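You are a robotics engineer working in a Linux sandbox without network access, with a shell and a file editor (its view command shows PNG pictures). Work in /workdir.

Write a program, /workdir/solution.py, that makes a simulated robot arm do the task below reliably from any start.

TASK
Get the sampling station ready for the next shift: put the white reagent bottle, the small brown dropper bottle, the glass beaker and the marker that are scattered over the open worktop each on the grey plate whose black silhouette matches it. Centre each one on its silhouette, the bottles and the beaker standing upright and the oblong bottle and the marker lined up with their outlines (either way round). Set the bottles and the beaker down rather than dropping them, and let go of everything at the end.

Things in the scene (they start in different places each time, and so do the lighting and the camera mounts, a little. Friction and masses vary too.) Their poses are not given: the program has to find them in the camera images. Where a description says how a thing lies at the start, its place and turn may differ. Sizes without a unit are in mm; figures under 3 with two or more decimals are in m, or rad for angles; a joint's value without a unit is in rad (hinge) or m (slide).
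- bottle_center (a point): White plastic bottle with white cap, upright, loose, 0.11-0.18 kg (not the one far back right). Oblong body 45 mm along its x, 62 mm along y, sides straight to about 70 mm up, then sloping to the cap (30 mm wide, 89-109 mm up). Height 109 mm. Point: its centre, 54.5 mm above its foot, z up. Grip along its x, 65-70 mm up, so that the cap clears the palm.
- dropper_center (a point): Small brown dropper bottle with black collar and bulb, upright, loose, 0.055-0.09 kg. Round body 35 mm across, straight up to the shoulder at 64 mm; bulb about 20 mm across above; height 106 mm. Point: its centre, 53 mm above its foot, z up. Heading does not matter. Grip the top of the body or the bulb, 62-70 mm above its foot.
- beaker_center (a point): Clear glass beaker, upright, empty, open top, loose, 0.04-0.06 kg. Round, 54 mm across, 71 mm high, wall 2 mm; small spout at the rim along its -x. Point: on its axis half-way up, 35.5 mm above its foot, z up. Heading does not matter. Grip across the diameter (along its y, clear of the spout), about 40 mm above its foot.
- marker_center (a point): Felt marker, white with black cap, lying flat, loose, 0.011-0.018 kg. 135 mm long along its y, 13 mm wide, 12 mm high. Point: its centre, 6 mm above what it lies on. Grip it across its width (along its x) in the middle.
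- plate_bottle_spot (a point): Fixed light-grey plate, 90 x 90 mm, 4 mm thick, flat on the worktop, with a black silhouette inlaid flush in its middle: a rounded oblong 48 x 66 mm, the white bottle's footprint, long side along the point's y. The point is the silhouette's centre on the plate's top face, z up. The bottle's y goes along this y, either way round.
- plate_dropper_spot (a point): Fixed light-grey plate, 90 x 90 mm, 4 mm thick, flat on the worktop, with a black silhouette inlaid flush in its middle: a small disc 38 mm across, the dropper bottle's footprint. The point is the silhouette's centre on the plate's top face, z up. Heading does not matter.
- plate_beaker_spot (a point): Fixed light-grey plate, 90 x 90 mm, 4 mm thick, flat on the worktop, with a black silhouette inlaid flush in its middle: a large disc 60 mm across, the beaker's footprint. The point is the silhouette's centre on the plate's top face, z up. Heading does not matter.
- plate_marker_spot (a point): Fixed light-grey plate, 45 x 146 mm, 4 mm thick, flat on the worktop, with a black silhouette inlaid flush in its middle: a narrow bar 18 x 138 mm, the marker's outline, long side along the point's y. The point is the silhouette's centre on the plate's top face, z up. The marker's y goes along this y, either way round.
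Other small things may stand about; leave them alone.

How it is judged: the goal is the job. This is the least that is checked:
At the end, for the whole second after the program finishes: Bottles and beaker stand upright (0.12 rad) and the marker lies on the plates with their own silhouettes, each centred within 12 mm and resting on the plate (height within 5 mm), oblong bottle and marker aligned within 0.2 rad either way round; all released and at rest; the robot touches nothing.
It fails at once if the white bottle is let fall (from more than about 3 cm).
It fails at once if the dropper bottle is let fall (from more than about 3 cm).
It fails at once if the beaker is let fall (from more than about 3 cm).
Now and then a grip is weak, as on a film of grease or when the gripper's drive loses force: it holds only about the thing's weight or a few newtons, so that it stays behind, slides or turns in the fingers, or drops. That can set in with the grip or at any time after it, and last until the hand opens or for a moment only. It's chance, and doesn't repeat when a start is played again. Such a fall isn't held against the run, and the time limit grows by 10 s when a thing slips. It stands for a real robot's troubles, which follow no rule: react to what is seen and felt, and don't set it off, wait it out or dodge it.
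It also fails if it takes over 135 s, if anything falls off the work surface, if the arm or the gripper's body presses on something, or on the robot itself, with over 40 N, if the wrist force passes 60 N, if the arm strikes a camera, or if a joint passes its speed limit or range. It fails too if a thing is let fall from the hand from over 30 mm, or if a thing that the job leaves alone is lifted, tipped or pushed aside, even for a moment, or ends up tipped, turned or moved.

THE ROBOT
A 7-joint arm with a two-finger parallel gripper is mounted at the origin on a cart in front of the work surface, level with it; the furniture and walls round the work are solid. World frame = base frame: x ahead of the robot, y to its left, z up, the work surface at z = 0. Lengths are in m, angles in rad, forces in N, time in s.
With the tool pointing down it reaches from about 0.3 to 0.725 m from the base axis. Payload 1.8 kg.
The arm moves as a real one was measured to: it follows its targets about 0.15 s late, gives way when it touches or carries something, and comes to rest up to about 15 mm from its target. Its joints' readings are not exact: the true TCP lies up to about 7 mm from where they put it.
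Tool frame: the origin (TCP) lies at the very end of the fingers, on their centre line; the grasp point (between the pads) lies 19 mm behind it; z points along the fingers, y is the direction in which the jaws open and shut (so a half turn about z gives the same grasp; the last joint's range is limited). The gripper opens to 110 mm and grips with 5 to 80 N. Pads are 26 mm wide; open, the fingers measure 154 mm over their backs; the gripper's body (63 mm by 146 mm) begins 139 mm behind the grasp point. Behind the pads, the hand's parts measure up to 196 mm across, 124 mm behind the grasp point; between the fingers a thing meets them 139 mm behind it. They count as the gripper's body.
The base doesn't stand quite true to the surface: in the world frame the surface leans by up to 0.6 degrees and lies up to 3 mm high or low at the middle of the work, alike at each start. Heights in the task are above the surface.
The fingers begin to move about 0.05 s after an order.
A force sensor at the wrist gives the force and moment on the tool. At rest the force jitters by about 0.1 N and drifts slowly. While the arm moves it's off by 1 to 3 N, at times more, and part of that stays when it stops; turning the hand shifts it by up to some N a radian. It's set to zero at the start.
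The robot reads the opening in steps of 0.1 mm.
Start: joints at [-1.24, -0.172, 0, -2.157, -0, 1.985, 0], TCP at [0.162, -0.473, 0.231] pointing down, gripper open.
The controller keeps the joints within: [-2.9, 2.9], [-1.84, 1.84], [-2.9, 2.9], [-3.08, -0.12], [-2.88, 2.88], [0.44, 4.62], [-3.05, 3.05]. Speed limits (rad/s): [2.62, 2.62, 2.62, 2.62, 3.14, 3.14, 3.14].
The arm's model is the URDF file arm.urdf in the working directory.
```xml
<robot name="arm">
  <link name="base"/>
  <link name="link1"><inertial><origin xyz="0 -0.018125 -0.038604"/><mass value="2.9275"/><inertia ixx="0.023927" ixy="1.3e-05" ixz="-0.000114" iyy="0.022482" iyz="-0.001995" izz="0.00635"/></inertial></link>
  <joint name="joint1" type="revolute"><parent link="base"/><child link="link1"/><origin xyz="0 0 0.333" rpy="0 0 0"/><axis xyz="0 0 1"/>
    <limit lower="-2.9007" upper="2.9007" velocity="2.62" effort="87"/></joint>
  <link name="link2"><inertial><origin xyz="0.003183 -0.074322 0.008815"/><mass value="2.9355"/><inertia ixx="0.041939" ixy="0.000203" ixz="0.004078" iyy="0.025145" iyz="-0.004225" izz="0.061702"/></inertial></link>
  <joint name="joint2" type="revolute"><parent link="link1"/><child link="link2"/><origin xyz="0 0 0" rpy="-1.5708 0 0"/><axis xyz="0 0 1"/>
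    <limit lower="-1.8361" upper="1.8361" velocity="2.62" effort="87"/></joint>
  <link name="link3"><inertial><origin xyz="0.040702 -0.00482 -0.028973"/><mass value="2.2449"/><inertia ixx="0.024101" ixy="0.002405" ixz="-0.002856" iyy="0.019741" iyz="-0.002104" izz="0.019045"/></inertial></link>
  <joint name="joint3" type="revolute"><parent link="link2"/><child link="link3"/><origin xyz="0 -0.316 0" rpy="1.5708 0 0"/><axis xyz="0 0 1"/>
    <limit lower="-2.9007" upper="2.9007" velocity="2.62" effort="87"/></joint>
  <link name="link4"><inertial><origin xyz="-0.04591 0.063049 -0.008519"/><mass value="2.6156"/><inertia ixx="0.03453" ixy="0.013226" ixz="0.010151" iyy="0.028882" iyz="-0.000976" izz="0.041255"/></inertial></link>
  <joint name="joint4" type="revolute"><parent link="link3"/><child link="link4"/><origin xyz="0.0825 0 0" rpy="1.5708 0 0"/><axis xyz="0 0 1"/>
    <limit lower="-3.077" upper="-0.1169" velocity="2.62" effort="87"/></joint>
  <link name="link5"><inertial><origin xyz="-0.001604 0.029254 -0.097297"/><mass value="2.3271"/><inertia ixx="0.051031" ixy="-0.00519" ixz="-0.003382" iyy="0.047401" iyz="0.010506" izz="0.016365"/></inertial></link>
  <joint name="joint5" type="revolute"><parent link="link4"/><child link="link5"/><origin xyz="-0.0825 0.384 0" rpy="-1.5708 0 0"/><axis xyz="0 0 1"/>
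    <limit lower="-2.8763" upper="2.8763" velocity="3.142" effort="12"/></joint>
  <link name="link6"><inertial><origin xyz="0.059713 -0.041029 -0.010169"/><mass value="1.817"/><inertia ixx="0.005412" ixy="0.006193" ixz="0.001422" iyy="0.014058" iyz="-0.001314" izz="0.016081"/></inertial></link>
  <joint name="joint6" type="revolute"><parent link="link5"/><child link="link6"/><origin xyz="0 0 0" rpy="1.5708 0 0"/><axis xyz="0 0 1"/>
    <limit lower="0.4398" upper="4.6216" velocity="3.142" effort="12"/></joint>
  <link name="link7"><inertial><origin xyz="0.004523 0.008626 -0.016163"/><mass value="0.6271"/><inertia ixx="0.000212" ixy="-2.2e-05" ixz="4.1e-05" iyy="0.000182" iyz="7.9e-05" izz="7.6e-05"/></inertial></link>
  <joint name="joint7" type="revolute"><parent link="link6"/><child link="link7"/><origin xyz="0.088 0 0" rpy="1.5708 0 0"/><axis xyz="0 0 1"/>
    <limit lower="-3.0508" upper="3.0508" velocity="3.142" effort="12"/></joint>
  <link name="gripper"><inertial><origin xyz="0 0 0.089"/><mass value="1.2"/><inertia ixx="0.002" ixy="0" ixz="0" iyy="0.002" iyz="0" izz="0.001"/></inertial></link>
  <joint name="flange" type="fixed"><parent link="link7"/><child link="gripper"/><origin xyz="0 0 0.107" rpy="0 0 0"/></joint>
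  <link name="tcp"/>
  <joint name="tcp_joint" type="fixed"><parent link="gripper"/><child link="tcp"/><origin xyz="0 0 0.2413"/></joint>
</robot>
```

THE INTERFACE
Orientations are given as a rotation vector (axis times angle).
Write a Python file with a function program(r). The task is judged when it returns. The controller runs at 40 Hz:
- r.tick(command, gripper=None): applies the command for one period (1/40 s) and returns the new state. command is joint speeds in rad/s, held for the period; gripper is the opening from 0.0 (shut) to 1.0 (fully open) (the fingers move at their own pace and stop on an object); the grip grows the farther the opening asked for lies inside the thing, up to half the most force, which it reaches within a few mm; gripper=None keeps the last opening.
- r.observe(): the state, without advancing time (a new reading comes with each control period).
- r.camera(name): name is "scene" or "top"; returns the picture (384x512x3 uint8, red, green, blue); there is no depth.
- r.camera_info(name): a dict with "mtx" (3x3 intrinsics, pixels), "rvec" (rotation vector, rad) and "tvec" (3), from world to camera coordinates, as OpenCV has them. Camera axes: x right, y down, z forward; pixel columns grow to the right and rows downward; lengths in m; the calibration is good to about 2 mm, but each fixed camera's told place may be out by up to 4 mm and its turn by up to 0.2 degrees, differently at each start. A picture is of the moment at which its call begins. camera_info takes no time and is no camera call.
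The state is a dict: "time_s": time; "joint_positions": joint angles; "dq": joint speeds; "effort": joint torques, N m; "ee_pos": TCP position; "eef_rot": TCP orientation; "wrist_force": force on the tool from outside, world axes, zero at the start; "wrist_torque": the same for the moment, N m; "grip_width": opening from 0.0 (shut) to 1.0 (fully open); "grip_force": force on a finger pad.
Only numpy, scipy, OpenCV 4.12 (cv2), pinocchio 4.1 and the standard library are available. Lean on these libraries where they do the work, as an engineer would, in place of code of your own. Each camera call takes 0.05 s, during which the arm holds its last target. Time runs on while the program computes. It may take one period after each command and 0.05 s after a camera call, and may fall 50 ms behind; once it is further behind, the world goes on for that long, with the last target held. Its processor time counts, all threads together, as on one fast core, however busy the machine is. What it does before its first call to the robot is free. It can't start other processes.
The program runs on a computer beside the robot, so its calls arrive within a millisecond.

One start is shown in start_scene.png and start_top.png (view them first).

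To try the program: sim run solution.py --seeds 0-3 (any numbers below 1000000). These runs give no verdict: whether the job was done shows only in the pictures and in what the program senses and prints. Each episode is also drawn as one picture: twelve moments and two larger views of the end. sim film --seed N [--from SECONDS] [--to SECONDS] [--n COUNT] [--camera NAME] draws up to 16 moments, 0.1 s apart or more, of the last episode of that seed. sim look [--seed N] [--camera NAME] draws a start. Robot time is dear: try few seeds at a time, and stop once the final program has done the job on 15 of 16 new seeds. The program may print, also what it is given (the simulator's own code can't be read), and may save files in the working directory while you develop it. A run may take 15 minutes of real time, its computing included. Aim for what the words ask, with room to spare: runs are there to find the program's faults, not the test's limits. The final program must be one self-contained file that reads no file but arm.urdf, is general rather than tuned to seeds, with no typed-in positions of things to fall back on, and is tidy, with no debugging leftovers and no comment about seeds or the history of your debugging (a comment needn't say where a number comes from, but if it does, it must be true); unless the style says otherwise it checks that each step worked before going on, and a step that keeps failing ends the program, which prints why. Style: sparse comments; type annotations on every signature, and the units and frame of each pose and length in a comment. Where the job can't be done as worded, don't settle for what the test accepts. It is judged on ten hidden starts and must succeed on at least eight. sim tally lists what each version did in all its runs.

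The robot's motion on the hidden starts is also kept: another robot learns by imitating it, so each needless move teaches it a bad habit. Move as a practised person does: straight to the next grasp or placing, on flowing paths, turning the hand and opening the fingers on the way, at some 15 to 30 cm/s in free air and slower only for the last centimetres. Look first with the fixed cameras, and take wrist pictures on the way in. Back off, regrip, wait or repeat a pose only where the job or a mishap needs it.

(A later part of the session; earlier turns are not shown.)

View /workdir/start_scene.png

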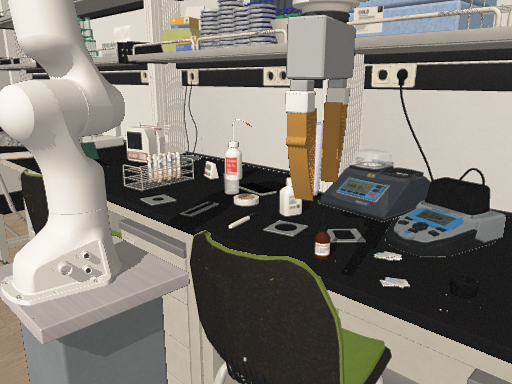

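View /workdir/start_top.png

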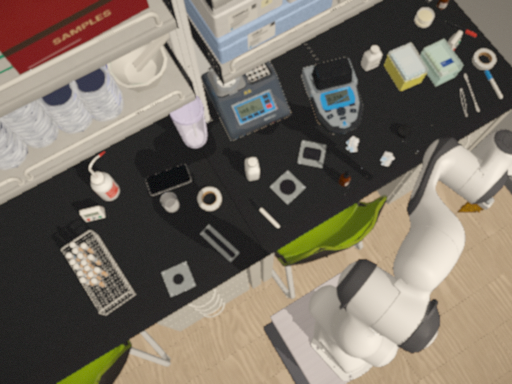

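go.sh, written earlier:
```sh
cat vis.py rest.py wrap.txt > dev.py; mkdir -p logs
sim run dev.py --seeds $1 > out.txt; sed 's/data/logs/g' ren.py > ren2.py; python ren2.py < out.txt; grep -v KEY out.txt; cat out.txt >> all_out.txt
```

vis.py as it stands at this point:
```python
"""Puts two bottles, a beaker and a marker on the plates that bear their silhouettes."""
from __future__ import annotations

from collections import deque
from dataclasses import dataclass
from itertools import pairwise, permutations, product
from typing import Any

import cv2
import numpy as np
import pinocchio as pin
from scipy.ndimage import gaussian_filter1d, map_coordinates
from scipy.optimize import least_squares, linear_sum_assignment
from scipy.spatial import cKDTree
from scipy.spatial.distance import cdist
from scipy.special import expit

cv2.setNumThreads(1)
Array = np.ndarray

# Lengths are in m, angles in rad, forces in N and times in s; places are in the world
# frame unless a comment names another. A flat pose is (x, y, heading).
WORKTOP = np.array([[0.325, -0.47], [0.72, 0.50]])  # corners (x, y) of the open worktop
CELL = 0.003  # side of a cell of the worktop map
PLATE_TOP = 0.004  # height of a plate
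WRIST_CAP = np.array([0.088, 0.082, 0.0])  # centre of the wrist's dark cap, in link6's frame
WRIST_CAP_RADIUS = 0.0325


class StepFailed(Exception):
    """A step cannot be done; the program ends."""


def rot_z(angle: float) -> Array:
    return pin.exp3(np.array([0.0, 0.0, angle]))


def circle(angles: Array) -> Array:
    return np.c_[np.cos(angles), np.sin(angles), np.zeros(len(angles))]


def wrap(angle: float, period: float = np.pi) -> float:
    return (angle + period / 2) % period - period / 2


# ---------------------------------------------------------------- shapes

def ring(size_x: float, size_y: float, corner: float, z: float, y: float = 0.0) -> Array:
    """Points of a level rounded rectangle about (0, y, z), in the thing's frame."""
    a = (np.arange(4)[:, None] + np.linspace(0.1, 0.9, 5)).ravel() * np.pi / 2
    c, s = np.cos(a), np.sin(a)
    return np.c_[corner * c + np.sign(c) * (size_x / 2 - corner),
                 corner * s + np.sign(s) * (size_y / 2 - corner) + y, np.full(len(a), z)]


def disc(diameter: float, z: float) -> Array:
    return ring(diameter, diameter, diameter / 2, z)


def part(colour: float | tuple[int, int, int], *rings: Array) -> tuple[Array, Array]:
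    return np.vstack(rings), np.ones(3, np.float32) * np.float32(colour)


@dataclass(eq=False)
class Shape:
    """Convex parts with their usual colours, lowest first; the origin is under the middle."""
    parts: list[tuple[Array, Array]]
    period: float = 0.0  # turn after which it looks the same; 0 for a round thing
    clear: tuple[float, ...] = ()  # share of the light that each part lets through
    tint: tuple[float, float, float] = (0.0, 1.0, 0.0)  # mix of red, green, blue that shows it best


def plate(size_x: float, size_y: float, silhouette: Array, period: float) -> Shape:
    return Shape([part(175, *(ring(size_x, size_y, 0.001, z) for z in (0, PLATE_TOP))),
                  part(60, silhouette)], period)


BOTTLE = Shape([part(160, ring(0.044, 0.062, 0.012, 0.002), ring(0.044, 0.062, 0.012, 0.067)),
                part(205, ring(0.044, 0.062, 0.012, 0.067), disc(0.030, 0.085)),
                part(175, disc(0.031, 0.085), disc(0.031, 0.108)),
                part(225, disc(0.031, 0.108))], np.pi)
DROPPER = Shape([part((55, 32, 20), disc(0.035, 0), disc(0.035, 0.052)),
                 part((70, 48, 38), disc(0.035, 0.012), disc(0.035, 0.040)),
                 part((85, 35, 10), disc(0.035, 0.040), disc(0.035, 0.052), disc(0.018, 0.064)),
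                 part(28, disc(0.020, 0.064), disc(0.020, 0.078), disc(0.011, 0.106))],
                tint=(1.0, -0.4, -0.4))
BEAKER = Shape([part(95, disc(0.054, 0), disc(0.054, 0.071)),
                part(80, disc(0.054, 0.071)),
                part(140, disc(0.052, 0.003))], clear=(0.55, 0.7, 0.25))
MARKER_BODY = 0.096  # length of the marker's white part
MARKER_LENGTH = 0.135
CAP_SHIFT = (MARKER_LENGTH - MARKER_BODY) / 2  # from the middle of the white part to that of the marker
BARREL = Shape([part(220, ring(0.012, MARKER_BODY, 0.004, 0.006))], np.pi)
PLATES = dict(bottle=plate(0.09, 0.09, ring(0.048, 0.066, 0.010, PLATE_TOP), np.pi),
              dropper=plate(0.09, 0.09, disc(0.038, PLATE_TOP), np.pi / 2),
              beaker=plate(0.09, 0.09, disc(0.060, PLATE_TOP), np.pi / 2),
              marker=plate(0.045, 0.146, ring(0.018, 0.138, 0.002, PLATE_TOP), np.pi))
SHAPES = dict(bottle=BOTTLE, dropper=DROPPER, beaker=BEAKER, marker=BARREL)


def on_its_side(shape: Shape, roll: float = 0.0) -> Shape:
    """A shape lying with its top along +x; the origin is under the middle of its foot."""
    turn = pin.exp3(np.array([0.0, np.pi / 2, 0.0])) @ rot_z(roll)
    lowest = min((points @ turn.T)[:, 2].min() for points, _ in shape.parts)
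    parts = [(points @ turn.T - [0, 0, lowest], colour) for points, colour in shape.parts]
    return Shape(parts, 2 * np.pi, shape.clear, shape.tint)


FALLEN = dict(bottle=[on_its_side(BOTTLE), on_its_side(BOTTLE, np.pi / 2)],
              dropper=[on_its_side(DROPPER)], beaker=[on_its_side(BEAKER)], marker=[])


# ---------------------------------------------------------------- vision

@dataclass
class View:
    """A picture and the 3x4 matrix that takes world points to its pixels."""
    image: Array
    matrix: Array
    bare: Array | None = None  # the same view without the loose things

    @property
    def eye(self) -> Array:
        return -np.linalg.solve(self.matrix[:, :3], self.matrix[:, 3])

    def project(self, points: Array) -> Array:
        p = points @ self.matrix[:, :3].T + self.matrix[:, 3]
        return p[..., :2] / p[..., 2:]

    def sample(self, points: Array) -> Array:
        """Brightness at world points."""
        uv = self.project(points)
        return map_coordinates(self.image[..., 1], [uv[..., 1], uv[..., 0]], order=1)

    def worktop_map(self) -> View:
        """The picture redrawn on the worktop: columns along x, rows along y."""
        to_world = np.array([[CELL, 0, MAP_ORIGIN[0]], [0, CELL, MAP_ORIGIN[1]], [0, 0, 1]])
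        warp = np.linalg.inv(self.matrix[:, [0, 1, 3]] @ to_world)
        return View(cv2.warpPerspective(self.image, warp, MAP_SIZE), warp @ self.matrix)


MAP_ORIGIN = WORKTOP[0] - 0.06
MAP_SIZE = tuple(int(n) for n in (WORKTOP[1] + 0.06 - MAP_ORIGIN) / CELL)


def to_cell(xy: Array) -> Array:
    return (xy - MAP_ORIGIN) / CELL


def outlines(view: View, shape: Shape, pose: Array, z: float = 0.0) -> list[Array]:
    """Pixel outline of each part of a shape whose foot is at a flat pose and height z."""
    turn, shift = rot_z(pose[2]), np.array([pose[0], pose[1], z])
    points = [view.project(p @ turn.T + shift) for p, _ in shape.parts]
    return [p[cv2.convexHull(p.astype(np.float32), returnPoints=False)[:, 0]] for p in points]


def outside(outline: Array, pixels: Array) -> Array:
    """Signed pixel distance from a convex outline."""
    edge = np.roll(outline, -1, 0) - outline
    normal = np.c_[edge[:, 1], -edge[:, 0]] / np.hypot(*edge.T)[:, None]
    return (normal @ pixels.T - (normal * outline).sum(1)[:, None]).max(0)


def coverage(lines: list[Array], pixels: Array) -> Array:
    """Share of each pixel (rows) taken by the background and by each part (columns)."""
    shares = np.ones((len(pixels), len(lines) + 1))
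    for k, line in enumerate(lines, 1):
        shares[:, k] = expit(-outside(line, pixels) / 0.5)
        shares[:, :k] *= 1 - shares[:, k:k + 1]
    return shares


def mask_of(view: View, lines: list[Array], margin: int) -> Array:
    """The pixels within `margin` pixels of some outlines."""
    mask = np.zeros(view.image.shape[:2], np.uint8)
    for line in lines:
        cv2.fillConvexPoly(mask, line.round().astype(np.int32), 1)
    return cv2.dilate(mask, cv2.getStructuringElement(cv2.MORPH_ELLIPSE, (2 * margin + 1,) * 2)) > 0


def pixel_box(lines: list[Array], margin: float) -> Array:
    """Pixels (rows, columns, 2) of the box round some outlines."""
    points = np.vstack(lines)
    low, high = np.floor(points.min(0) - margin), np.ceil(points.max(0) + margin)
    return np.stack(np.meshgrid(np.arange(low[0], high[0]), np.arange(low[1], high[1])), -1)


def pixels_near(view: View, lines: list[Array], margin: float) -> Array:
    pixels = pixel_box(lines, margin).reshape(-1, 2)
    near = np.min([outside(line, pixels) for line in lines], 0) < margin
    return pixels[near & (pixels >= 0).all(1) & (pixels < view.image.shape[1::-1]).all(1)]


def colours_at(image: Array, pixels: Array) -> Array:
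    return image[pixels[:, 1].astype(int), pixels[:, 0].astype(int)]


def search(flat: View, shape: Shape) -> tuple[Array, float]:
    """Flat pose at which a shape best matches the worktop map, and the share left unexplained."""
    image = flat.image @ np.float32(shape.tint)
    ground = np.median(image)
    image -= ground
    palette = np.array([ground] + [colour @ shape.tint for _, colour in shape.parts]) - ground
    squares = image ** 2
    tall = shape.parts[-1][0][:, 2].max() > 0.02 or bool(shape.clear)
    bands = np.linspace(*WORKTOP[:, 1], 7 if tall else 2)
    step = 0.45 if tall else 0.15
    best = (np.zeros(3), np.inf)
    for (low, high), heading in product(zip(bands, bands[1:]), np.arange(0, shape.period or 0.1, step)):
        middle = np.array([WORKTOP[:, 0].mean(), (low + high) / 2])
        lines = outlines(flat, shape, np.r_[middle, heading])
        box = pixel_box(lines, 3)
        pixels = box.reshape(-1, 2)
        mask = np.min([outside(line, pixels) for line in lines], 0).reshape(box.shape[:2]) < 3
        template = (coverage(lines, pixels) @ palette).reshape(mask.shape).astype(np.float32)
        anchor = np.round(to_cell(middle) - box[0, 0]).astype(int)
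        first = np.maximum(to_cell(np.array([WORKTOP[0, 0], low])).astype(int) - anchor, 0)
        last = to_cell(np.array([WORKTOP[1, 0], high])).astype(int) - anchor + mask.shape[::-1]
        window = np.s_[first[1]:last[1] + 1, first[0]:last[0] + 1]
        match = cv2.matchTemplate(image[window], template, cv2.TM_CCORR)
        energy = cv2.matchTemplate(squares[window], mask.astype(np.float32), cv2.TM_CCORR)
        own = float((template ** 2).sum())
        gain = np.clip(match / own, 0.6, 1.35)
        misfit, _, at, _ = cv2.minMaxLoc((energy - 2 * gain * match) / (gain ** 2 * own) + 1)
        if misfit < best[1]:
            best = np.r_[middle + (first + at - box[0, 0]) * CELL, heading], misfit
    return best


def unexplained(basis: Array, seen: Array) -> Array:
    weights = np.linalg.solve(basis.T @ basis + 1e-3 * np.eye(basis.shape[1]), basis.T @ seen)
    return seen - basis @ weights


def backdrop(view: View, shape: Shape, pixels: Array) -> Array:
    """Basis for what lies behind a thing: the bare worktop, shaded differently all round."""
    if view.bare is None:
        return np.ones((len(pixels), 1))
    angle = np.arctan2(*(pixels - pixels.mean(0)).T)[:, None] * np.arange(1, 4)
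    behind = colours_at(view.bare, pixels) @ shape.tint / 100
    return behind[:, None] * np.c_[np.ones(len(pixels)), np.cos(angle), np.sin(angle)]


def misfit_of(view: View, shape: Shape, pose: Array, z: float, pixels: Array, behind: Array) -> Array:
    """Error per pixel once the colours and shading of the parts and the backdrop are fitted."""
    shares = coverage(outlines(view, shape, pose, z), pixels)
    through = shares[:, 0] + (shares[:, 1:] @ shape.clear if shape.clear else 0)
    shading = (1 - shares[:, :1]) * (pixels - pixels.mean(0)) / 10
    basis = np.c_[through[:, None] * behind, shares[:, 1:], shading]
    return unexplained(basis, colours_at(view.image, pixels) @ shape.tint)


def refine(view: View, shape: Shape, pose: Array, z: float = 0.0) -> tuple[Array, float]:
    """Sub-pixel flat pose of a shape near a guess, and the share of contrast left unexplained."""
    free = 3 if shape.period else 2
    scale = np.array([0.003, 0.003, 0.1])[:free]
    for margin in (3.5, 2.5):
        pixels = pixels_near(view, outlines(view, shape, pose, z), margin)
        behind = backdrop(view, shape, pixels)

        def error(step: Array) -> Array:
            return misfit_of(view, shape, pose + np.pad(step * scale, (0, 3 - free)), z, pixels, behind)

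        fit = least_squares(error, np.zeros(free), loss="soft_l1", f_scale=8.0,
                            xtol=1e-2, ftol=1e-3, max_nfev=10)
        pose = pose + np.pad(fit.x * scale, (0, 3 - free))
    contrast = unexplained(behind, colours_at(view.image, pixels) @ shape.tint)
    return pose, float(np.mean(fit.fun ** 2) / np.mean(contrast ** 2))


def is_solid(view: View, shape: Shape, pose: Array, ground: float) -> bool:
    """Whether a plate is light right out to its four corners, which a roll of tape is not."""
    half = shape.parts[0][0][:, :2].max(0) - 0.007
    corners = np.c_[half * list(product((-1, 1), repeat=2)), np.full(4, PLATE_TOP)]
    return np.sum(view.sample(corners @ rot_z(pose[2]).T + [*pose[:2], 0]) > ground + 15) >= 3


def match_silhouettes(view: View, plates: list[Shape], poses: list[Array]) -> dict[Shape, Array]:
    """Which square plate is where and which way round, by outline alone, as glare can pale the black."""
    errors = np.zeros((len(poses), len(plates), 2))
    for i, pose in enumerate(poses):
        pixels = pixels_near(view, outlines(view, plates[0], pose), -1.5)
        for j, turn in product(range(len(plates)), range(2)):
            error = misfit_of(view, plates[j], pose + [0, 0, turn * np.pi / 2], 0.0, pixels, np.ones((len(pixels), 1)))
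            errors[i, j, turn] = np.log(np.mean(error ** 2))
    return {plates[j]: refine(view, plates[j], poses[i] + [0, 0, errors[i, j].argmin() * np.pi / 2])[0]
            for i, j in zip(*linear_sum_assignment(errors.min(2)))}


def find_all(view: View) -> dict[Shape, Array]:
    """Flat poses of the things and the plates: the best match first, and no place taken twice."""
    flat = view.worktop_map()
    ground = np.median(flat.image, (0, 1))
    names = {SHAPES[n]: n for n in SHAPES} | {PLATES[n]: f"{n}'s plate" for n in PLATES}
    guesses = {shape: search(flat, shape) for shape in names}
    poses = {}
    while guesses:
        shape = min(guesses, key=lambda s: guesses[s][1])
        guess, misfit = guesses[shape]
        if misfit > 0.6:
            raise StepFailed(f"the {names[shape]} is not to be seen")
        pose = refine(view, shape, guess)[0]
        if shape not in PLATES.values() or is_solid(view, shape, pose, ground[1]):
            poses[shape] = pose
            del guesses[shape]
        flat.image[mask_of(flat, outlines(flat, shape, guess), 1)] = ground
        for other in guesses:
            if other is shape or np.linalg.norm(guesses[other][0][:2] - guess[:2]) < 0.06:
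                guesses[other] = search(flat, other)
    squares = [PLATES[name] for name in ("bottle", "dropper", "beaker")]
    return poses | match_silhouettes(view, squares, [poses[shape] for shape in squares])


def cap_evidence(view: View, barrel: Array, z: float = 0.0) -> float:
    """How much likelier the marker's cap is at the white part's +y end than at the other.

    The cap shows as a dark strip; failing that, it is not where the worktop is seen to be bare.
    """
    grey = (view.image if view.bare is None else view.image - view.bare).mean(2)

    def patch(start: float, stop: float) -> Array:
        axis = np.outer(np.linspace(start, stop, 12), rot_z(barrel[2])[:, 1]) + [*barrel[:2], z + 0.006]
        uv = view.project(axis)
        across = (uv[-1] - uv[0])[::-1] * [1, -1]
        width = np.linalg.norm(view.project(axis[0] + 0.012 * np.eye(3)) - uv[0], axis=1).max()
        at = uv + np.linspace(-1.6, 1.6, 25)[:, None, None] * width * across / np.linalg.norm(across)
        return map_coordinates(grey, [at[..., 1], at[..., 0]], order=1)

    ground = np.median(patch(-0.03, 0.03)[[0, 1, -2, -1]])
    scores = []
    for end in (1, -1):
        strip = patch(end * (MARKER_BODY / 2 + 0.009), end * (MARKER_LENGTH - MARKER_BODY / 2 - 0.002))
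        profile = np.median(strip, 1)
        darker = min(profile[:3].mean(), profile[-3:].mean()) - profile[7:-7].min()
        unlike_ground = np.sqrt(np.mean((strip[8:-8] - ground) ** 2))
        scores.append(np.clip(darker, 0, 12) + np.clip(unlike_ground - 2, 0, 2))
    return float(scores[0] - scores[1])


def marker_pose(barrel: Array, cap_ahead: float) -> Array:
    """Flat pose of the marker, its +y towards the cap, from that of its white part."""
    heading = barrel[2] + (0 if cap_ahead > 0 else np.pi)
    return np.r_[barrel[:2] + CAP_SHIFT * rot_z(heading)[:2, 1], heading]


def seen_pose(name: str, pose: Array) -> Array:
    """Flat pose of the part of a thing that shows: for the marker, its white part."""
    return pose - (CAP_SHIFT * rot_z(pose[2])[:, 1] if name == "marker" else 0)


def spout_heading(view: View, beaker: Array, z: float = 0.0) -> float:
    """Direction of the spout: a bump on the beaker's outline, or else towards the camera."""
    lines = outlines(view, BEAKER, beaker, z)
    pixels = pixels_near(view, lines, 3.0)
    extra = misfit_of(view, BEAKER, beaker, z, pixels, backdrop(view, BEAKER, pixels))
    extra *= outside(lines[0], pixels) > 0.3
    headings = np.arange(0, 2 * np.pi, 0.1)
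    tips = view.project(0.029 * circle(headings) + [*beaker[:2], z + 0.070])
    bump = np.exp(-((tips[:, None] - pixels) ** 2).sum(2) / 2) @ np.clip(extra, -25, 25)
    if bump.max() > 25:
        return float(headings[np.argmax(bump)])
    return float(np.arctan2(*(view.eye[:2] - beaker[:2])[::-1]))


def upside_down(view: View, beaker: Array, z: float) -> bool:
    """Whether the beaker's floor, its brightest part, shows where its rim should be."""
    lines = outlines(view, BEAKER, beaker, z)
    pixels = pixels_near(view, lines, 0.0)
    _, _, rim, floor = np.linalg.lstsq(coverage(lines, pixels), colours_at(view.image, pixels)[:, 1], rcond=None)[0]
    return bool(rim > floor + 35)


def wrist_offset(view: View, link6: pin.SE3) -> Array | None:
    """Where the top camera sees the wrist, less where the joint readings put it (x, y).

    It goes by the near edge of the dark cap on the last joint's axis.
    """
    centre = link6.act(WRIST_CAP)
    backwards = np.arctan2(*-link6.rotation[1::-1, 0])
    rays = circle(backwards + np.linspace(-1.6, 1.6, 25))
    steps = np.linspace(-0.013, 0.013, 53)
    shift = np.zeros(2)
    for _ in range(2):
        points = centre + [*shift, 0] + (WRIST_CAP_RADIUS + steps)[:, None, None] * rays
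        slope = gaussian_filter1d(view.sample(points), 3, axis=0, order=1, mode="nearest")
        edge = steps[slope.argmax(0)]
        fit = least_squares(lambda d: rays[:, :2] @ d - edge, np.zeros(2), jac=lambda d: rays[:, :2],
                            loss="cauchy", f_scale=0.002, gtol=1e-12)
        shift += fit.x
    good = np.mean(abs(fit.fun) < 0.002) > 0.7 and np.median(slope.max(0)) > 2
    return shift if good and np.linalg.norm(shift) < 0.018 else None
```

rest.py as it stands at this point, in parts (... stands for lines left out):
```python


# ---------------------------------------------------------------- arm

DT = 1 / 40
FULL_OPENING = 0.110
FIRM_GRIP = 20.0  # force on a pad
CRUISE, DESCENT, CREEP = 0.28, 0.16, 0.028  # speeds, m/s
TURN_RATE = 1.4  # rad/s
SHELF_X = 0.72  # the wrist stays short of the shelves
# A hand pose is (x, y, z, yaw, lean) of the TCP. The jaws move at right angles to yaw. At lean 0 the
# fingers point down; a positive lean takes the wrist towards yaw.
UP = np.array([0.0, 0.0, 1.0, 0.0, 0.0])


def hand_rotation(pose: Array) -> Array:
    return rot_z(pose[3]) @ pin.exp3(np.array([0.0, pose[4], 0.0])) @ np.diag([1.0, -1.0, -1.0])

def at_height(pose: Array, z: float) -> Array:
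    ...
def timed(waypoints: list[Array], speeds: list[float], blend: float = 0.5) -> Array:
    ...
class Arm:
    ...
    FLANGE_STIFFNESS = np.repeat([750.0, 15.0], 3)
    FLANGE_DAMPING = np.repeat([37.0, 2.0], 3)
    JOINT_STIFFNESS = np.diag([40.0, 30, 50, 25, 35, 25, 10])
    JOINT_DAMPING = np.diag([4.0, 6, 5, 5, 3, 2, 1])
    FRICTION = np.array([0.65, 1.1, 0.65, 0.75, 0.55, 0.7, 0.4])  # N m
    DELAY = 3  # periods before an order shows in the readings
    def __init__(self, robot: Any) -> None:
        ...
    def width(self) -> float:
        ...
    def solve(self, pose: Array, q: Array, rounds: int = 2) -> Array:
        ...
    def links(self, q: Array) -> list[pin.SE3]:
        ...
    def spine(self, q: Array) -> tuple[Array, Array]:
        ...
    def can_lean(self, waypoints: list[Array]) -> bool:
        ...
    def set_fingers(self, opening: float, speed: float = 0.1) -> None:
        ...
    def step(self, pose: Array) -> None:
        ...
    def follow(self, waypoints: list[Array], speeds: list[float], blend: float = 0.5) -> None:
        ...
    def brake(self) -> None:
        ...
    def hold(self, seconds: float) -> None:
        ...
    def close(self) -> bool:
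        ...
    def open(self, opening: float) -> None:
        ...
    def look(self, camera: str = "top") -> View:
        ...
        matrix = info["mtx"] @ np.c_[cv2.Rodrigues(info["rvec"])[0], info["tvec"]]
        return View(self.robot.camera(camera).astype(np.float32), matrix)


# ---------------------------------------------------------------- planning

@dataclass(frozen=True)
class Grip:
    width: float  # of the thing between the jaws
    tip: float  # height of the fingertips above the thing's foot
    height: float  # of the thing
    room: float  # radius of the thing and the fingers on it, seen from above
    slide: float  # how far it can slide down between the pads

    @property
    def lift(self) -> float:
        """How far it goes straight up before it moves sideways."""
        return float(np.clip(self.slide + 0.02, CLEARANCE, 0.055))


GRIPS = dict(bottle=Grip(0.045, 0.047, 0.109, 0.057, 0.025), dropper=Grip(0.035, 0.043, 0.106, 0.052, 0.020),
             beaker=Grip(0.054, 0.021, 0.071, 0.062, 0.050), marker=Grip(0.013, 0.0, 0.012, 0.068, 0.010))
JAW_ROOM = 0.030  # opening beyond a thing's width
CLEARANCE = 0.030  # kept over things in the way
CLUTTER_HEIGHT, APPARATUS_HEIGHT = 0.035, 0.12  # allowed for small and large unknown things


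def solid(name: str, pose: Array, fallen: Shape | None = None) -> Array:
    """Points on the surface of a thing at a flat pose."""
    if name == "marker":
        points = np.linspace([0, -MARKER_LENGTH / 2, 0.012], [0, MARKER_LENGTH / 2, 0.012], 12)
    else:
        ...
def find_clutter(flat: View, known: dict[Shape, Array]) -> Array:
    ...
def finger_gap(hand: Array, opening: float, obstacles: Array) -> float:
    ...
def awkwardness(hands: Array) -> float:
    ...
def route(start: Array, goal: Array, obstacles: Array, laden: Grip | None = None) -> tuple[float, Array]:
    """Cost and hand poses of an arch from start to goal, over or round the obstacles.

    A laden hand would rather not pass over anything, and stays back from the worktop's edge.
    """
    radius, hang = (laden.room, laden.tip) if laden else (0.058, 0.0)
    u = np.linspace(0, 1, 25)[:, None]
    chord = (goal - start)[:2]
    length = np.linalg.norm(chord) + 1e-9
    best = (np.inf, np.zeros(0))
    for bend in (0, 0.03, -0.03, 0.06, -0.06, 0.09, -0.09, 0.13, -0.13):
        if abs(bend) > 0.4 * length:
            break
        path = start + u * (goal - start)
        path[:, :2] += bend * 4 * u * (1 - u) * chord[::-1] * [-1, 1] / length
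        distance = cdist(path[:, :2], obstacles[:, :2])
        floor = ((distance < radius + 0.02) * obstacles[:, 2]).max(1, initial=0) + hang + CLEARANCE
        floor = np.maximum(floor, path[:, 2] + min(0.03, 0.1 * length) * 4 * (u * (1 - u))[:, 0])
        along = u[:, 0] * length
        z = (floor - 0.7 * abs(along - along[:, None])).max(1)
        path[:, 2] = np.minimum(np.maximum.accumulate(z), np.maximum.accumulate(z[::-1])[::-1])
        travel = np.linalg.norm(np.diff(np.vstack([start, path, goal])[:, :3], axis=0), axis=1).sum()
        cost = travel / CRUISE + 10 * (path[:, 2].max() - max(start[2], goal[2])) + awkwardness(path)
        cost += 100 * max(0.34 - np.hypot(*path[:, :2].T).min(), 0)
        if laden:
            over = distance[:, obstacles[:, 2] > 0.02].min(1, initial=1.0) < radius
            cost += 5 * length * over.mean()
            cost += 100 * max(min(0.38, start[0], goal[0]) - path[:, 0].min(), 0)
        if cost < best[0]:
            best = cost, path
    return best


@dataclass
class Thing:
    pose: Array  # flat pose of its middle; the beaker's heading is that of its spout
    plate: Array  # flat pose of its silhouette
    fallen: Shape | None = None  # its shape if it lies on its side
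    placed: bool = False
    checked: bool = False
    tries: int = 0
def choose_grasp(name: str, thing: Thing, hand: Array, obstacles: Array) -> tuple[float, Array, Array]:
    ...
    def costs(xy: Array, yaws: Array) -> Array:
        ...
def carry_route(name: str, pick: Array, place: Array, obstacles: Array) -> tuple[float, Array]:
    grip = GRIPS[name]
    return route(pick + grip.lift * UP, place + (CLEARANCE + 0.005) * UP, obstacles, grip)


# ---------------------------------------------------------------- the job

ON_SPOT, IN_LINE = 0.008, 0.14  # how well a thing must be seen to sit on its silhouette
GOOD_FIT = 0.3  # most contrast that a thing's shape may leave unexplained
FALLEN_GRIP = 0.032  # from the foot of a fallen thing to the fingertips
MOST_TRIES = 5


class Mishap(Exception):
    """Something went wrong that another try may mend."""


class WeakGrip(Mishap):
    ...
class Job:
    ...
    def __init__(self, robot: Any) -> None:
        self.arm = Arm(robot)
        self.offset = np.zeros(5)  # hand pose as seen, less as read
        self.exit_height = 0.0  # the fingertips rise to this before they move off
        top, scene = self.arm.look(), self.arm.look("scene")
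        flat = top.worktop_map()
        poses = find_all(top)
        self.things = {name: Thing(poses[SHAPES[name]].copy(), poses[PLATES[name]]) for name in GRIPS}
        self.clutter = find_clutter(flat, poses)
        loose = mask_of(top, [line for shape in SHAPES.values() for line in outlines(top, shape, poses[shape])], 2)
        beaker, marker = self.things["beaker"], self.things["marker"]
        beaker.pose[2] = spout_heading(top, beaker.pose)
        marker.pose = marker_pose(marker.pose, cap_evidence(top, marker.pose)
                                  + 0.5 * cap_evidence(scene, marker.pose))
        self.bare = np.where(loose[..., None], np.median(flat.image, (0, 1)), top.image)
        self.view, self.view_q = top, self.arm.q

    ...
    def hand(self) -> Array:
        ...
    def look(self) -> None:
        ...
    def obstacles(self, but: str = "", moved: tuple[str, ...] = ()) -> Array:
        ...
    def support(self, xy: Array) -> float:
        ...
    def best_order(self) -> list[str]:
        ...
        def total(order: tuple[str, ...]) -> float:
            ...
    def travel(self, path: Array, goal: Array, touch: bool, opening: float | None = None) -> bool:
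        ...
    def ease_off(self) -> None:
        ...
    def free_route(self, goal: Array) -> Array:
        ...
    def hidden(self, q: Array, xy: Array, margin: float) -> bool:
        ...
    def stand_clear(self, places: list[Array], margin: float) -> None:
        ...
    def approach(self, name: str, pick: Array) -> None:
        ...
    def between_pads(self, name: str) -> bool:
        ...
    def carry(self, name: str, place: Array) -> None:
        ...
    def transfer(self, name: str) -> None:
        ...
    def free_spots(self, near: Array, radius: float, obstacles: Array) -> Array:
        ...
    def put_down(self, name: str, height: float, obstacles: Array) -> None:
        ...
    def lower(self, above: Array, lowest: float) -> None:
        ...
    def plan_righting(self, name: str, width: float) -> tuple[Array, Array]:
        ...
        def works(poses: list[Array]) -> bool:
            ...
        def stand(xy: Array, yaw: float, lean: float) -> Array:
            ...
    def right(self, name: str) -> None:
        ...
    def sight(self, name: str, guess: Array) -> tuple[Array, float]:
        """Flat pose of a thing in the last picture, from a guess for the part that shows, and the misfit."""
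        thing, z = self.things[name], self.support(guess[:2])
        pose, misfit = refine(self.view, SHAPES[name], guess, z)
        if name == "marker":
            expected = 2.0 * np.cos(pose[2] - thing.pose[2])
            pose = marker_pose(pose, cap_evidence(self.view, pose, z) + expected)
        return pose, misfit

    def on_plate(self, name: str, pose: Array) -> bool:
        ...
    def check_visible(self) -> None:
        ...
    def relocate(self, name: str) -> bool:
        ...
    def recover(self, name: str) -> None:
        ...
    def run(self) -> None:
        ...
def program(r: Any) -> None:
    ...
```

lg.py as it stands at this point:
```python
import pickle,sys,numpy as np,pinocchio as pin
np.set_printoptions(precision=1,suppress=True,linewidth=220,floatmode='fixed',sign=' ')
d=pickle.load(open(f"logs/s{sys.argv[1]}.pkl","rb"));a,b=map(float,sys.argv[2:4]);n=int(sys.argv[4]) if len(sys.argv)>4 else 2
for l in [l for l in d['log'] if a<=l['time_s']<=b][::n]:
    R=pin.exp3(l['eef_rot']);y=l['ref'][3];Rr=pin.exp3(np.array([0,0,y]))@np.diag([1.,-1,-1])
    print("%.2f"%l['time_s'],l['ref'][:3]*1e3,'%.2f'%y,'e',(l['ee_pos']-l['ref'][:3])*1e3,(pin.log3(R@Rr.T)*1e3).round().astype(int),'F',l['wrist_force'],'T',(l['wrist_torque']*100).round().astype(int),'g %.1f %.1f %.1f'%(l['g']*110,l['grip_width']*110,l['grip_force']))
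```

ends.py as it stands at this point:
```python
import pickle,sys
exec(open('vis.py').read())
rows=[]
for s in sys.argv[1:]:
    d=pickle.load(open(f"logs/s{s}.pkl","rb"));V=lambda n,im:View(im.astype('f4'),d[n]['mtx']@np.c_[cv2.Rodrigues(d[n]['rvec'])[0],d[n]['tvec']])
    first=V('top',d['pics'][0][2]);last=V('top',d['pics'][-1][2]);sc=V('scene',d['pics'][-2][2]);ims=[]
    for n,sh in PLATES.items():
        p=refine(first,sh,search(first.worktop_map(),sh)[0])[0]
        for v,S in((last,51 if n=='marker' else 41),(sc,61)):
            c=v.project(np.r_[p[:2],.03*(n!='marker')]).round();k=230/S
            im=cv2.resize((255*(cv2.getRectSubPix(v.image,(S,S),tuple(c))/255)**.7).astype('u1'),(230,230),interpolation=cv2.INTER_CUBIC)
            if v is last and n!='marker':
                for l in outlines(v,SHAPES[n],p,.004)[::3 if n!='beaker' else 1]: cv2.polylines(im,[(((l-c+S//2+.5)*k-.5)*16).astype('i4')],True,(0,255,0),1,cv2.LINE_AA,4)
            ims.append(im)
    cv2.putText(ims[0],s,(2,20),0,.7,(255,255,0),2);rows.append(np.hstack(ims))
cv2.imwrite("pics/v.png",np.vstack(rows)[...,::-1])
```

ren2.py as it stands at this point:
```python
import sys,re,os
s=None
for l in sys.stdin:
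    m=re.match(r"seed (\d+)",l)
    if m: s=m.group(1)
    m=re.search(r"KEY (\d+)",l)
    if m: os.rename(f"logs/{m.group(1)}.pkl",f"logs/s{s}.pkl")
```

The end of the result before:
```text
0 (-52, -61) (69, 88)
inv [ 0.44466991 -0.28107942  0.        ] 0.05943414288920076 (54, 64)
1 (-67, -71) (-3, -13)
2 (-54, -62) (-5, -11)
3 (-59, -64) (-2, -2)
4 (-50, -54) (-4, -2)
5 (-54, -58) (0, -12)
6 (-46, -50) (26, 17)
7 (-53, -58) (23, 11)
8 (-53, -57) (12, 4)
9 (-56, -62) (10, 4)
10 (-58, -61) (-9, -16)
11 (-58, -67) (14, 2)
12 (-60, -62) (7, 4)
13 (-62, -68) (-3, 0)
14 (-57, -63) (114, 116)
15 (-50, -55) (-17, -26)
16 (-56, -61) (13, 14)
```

```bash
cd /workdir && python - <<'E'
def sub(f,a,b):
    s=open(f).read();assert s.count(a)==1,(f,a,s.count(a));open(f,'w').write(s.replace(a,b))
sub('vis.py','rim > floor + 35','rim > floor + 40')
E
cat > build.sh <<'E'
cat vis.py rest.py | grep -v '#DBG$' > solution.py
E
bash build.sh; awk 'length>112{print FILENAME":"NR": "length": "$0}' solution.py; wc -l solution.py; python -m pyflakes solution.py 2>&1 | head
```

```text
solution.py:284: 119:             error = misfit_of(view, plates[j], pose + [0, 0, turn * np.pi / 2], 0.0, pixels, np.ones((len(pixels), 1)))
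solution.py:369: 116:     _, _, rim, floor = np.linalg.lstsq(coverage(lines, pixels), colours_at(view.image, pixels)[:, 1], rcond=None)[0]
solution.py:419: 118:     spans = np.maximum(np.linalg.norm(legs[:, :3], axis=1) / speeds, np.hypot(legs[:, 3], 2 * legs[:, 4]) / TURN_RATE)
solution.py:477: 118:         knots = [links[k].translation for k in (2, 4, 5)] + [links[7].act(np.array([0, 0, z])) for z in (-0.06, 0.32)]
solution.py:732: 115:         loose = mask_of(top, [line for shape in SHAPES.values() for line in outlines(top, shape, poses[shape])], 2)
solution.py:752: 127:         return np.vstack([self.clutter] + [solid(name, thing.plate) if name in moved else solid(name, thing.pose, thing.fallen)
solution.py:1007: 114:         arm.follow([*(path - self.offset), at_height(pick, 0.07) - self.offset], [CRUISE] * len(path) + [DESCENT])
1121 solution.py
```

```bash
cd /workdir && python - <<'E'
def sub(f,a,b):
    s=open(f).read();assert s.count(a)==1,(f,a,s.count(a));open(f,'w').write(s.replace(a,b))
sub('vis.py','''        for j, turn in product(range(len(plates)), range(2)):
            error = misfit_of(view, plates[j], pose + [0, 0, turn * np.pi / 2], 0.0, pixels, np.ones((len(pixels), 1)))
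''','''        behind = np.ones((len(pixels), 1))
        for j, turn in product(range(len(plates)), range(2)):
            error = misfit_of(view, plates[j], pose + [0, 0, turn * np.pi / 2], 0.0, pixels, behind)
''')
sub('vis.py','''    _, _, rim, floor = np.linalg.lstsq(coverage(lines, pixels), colours_at(view.image, pixels)[:, 1], rcond=None)[0]
''','''    brightness = colours_at(view.image, pixels)[:, 1]
    _, _, rim, floor = np.linalg.lstsq(coverage(lines, pixels), brightness, rcond=None)[0]
''')
sub('rest.py','''    spans = np.maximum(np.linalg.norm(legs[:, :3], axis=1) / speeds, np.hypot(legs[:, 3], 2 * legs[:, 4]) / TURN_RATE)
''','''    spans = np.maximum(np.linalg.norm(legs[:, :3], axis=1) / speeds,
                       np.hypot(legs[:, 3], 2 * legs[:, 4]) / TURN_RATE)
''')
sub('rest.py','''        knots = [links[k].translation for k in (2, 4, 5)] + [links[7].act(np.array([0, 0, z])) for z in (-0.06, 0.32)]
''','''        knots = [links[k].translation for k in (2, 4, 5)]
        knots += [links[7].act(np.array([0, 0, z])) for z in (-0.06, 0.32)]
''')
sub('rest.py','''        loose = mask_of(top, [line for shape in SHAPES.values() for line in outlines(top, shape, poses[shape])], 2)
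''','''        loose = mask_of(top, [line for s in SHAPES.values() for line in outlines(top, s, poses[s])], 2)
''')
sub('rest.py','''        return np.vstack([self.clutter] + [solid(name, thing.plate) if name in moved else solid(name, thing.pose, thing.fallen)
                                           for name, thing in self.things.items() if name != but])
''','''        things = [solid(name, thing.plate) if name in moved else solid(name, thing.pose, thing.fallen)
                  for name, thing in self.things.items() if name != but]
        return np.vstack([self.clutter, *things])
''')
sub('rest.py','''        arm.follow([*(path - self.offset), at_height(pick, 0.07) - self.offset], [CRUISE] * len(path) + [DESCENT])
''','''        arm.follow([p - self.offset for p in (*path, at_height(pick, 0.07))], [CRUISE] * len(path) + [DESCENT])
''')
sub('vis.py','''# frame unless a comment names another. A flat pose is (x, y, heading).''','''# frame unless a comment names another. A flat pose is (x, y, heading) on the worktop.''')
sub('vis.py','''MAP_ORIGIN = WORKTOP[0] - 0.06
MAP_SIZE = tuple(int(n) for n in (WORKTOP[1] + 0.06 - MAP_ORIGIN) / CELL)


''','')
sub('vis.py','''CELL = 0.003  # side of a cell of the worktop map
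''','''CELL = 0.003  # side of a cell of the worktop map, m
MAP_ORIGIN = WORKTOP[0] - 0.06  # (x, y) of the map's first cell, m
MAP_SIZE = tuple(int(n) for n in (WORKTOP[1] + 0.06 - MAP_ORIGIN) / CELL)  # cells
''')
for f,a,b in [('vis.py','of the open worktop\n','of the open worktop, m\n'),('vis.py','# height of a plate\n','# height of a plate, m\n'),
 ('vis.py',"dark cap, in link6's frame","dark cap, m, in link6's frame"),('vis.py','WRIST_CAP_RADIUS = 0.0325','WRIST_CAP_RADIUS = 0.0325  # m'),
 ('vis.py',"# length of the marker's white part","# length of the marker's white part, m"),('vis.py','MARKER_LENGTH = 0.135\n','MARKER_LENGTH = 0.135  # m\n'),
 ('vis.py',"# from the middle of the white part to that of the marker","# from the white part's middle to the marker's, m"),
 ('vis.py','"""Convex parts with their usual colours, lowest first; the origin is under the middle."""','"""Convex parts, lowest first: points (m, from under the thing\'s middle) and usual colour."""'),
 ('rest.py','DT = 1 / 40\n','DT = 1 / 40  # s\n'),('rest.py','FULL_OPENING = 0.110\n','FULL_OPENING = 0.110  # m\n'),('rest.py','# force on a pad\n','# force on a pad, N\n'),
 ('rest.py','# the wrist stays short of the shelves','# the wrist stays short of the shelves at this x, m'),
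 ('rest.py','''# A hand pose is (x, y, z, yaw, lean) of the TCP. The jaws move at right angles to yaw. At lean 0 the
# fingers point down; a positive lean takes the wrist towards yaw.''','''# A hand pose is (x, y, z, yaw, lean) of the TCP, in m and rad, world frame. The jaws move at right angles
# to yaw. At lean 0 the fingers point down; a positive lean takes the wrist towards yaw.'''),
 ('rest.py','class Grip:\n','class Grip:\n    """How a thing is held; lengths in m."""\n'),
 ('rest.py',"beyond a thing's width\n","beyond a thing's width, m\n"),('rest.py',"# kept over things in the way\n","# kept over things in the way, m\n"),
 ('rest.py',"large unknown things\n","large unknown things, m\n"),('rest.py',"sit on its silhouette\n","sit on its silhouette, m and rad\n"),
 ('rest.py',"fallen thing to the fingertips\n","fallen thing to the fingertips, m\n"),
 ('rest.py',"# flat pose of its middle; the beaker's heading is that of its spout","# flat pose of its middle, or its foot if fallen; the beaker's heading is its spout's"),
 ('rest.py',"# the fingertips rise to this before they move off","# the fingertips rise to this z before they move off"),
]: sub(f,a,b)
E
bash build.sh; awk 'length>112{print FILENAME":"NR": "length": "$0}' solution.py
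python - <<'E'
import ast,re
s=open('/workdir/solution.py').read();t=ast.parse(s)
for n in ast.walk(t):
    if isinstance(n,ast.FunctionDef):
        if n.returns is None or any(a.annotation is None and a.arg!='self' for a in n.args.args): print('untyped',n.name)
        if len(re.findall(r'\b'+n.name+r'\b',s))<2: print('unused',n.name)
    if isinstance(n,(ast.Import,ast.ImportFrom)):
        for a in n.names:
            if len(re.findall(r'\b'+(a.asname or a.name)+r'\b',s))<2: print('unused',a.name)
    if isinstance(n,ast.Name) and isinstance(n.ctx,ast.Store) and len(re.findall(r'\b'+n.id+r'\b',s))<2: print('unused',n.id)
E
bash go.sh 14
```

```text
unused annotations
seed 14: ran (28.05 s, 0.47 s of it while the program computed)
  peaks (forces smoothed over 0.04 s; joint_speed as a share of its limit): {'wrist_N': 11.58, 'joint_speed': 0.4}
  printed:
       offset [-2.2  6.2]
       t 4.0 grip marker w 9.9 f 40.0 at [ 415.5 -137.3    4.9] [ 1.5 -0.9  0.3]
       offset [-3.4  6.7]
       t 6.3 down marker w 9.9 f 40.0 err [2.4 0.2 2.5]
       offset [-2.8  5.9]
       t 9.2 grip beaker w 50.9 f 40.0 at [443.7  -4.8  20.4] [ 0.2 -0.5 -0.6]
       offset [-2.1  6.8]
       t 11.8 down beaker w 50.9 f 40.0 err [-0.1 -0.1  1. ]
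       offset [-2.9  7.4]
       check marker [-37.9  -0.1] 0.044 0.001 False
       t 15.1 grip dropper w 29.7 f 40.0 at [ 582.2 -208.1   43.1] [ 0.  -0.3  0.1]
       offset [-3.8  5.5]
       t 18.4 down dropper w 29.7 f 40.0 err [ 0.1  0.8 -0. ]
       offset [-3.6  5.6]
       check dropper [-2.2 -0.1] 0.058 1.395 True
       check beaker [-0.5  2. ] 0.041 -0.16 True
       t 21.6 grip bottle w 41.7 f 39.7 at [631.3 157.3  47.1] [ 0.5 -0.5  0.1]
       offset [-3.1  4.7]
       t 24.2 down bottle w 41.1 f 40.0 err [-1.3 -0.3 -2.1]
       check bottle [-0.2  1.1] 0.025 -0.03 True
       check marker [ 1.9 -0.6] 0.013 -0.016 True
    All four things are on their plates.
seed 14 drawn, picture: /workdir/pics/film_83_14.png
1 run
```

```bash
cd /workdir && cat > mk.py <<'E'
import pickle,sys
exec(open('vis.py').read())
d=pickle.load(open(f"logs/s{sys.argv[1]}.pkl","rb"));V=lambda n,im:View(im.astype('f4'),d[n]['mtx']@np.c_[cv2.Rodrigues(d[n]['rvec'])[0],d[n]['tvec']])
a=V('top',d['pics'][0][2]);P=find_all(a);p=P[PLATES['marker']];ims=[]
for i,(n,st,im) in enumerate(d['pics']):
    v=V(n,im);c=v.project(np.r_[p[:2],0]).round()
    im=cv2.resize(cv2.getRectSubPix(v.image,(71,71),tuple(c)).astype('u1'),(280,280),interpolation=cv2.INTER_CUBIC);cv2.putText(im,str(i),(2,20),0,.7,(255,255,0),2);ims.append(im)
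while len(ims)%5: ims.append(ims[0]*0)
cv2.imwrite('pics/v.png',np.vstack([np.hstack(ims[i:i+5]) for i in range(0,len(ims),5)])[...,::-1])
E
python mk.py 14
```

View /workdir/pics/v.png

View /workdir/pics/film_83_14.png

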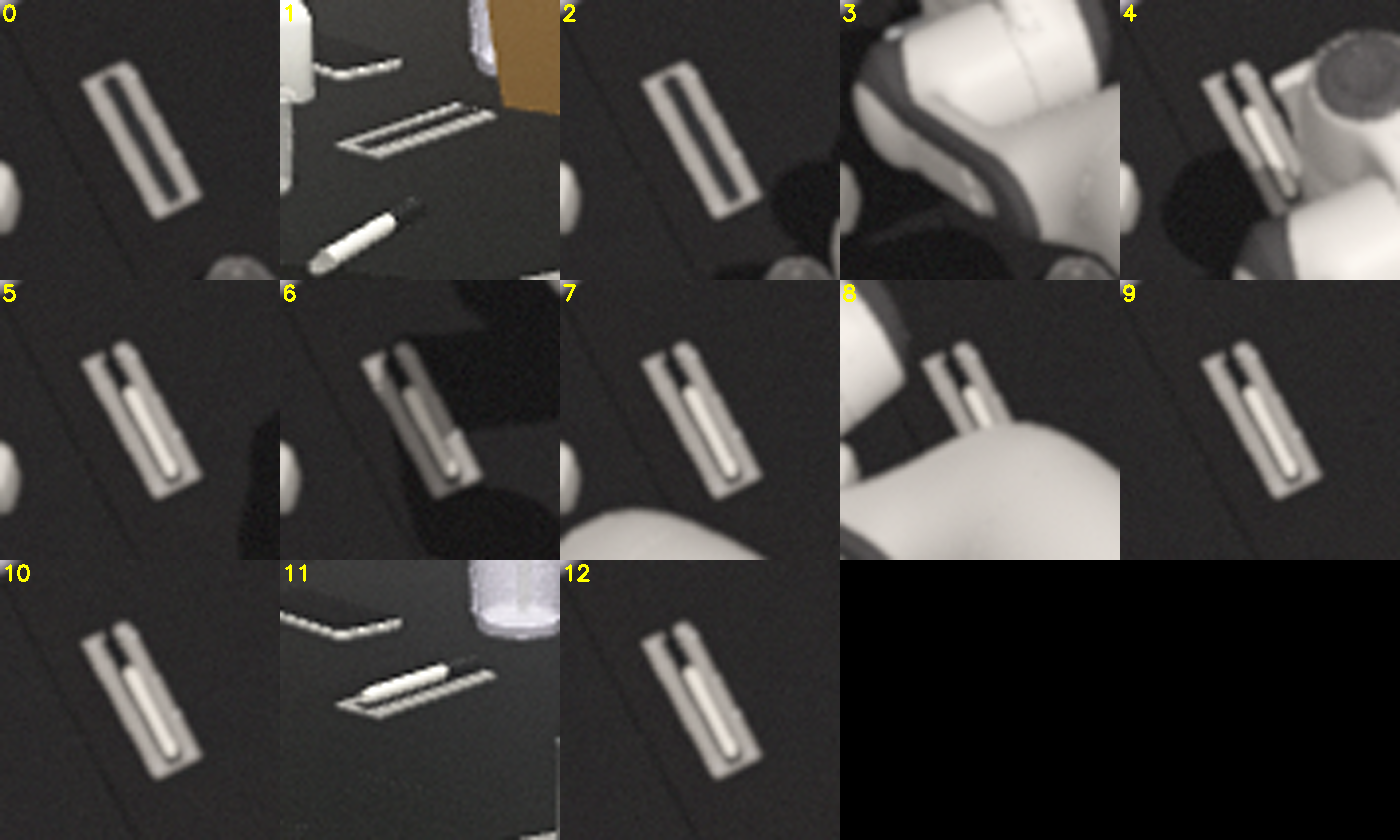

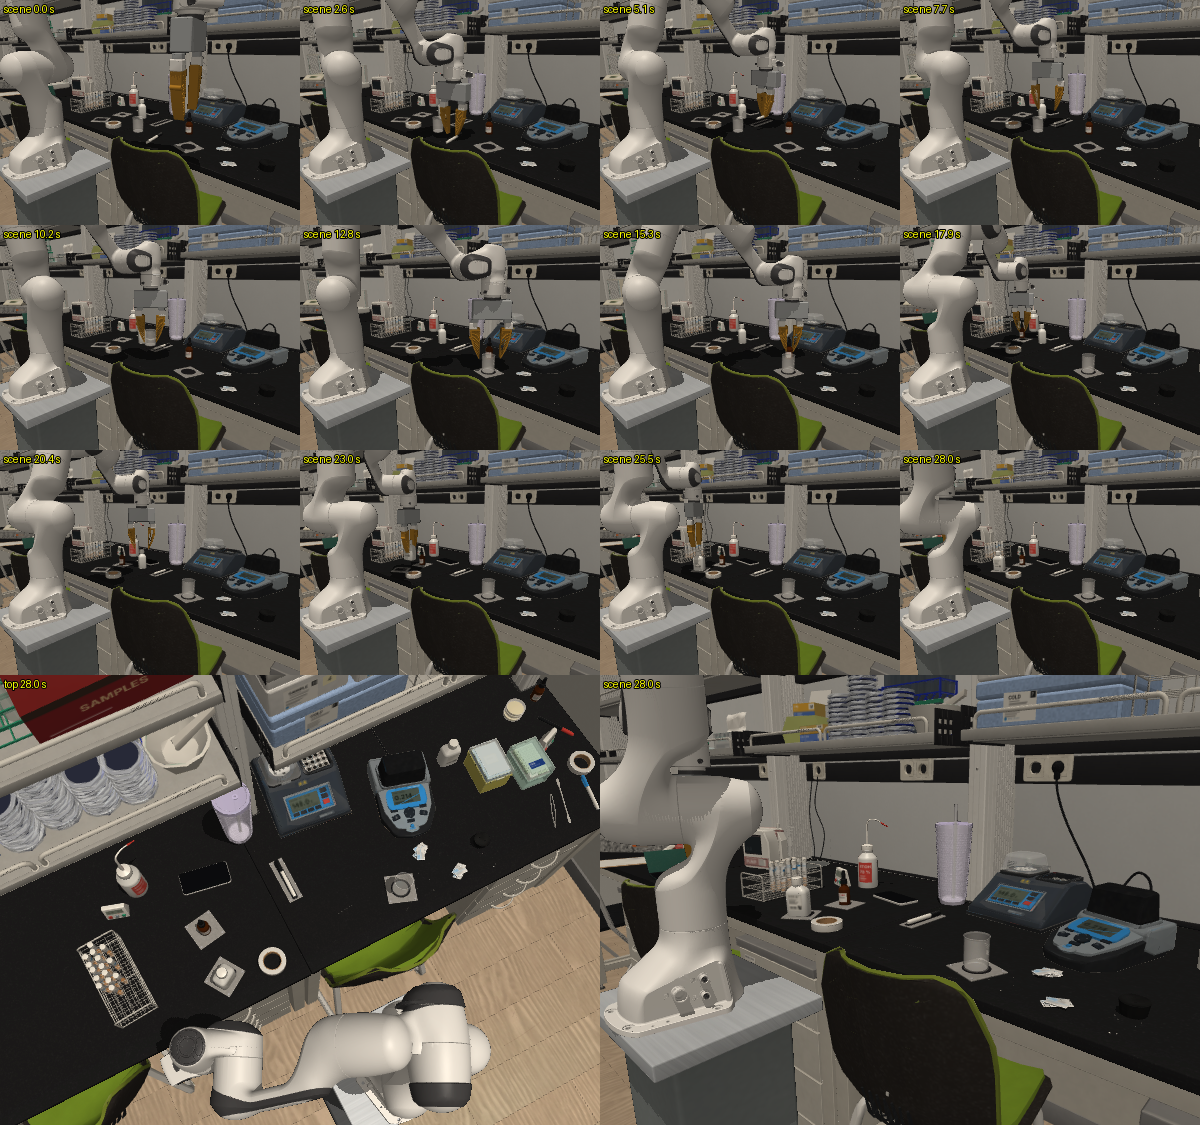

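```bash
cd /workdir && python - <<'E'
def sub(f,a,b):
    s=open(f).read();assert s.count(a)==1,(f,a,s.count(a));open(f,'w').write(s.replace(a,b))
sub('vis.py','''def marker_pose(''','''def light_changed(view: View, barrel: Array) -> bool:
    """Whether a shadow has come or gone beside the marker since the bare worktop was seen."""
    beside = np.array(list(product((-0.03, 0.03), np.linspace(-0.09, 0.09, 15), [0.0])))
    points = beside @ rot_z(barrel[2]).T + [*barrel[:2], 0]
    ratio = (view.sample(points) + 1) / (View(view.bare, view.matrix).sample(points) + 1)
    return bool(np.mean(abs(np.log(ratio)) > 0.2) > 0.1)


def marker_pose(''')
sub('rest.py','''            pose = marker_pose(pose, cap_evidence(self.view, pose, z) + expected)
''','''            seen = 0.0 if light_changed(self.view, pose) else cap_evidence(self.view, pose, z)
            pose = marker_pose(pose, seen + expected)
''')
E
cat > ce.py <<'E'
import pickle
exec(open('vis.py').read())
V=lambda n,im:View(im.astype('f4'),d[n]['mtx']@np.c_[cv2.Rodrigues(d[n]['rvec'])[0],d[n]['tvec']])
for s in range(0,17):
    d=pickle.load(open(f"logs/s{s}.pkl","rb"))
    a=V('top',d['pics'][0][2]);P=find_all(a);pl=P[PLATES['marker']]
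    bare=np.where(mask_of(a,[l for sh in SHAPES.values() for l in outlines(a,sh,P[sh])],2)[...,None],np.median(a.worktop_map().image,(0,1)),a.image)
    b=V('top',d['pics'][-1][2]);b.bare=bare
    q=min((refine(b,BARREL,seen_pose('marker',pl+[0,0,t]),.004) for t in (0,np.pi)),key=lambda f:f[1])[0]
    if (pl-q)[:2]@rot_z(q[2])[:2,1]<0:q[2]+=np.pi
    o=[]
    for n,st,im in d['pics'][2:-2]:
        v=V(n,im);v.bare=bare;p,m=refine(v,BARREL,q,.004)
        if m<.3 and np.linalg.norm((p-q)[:2])<.005:o.append(f"{cap_evidence(v,p,.004):.1f}{'s' if light_changed(v,p) else ''}")
    print(s,o)
E
python ce.py
```

```text
0 ['0.4s', '13.9']
1 ['0.0s', '13.3', '14.0', '13.5', '12.0s', '13.3', '13.4']
2 ['13.9']
3 ['12.3']
4 ['0.0s', '9.3s']
5 ['0.0s', '-1.0s']
6 ['2.7s', '13.1', '13.4']
7 ['12.0s']
8 ['5.8s', '10.6', '14.0']
9 ['12.0s', '11.8', '11.6', '11.8', '12.8']
10 ['11.5s']
11 ['-12.0s', '11.3', '0.0s', '11.5', '10.1', '11.0', '11.0', '10.6']
12 ['12.9', '12.0s', '13.8']
13 ['14.0s']
14 ['12.0s', '13.4', '-2.4s', '13.4', '12.0s', '13.2', '12.6']
15 ['11.6s', '13.8', '14.0']
16 ['0.0s', '10.8', '12.0', '12.2', '10.1s']
```

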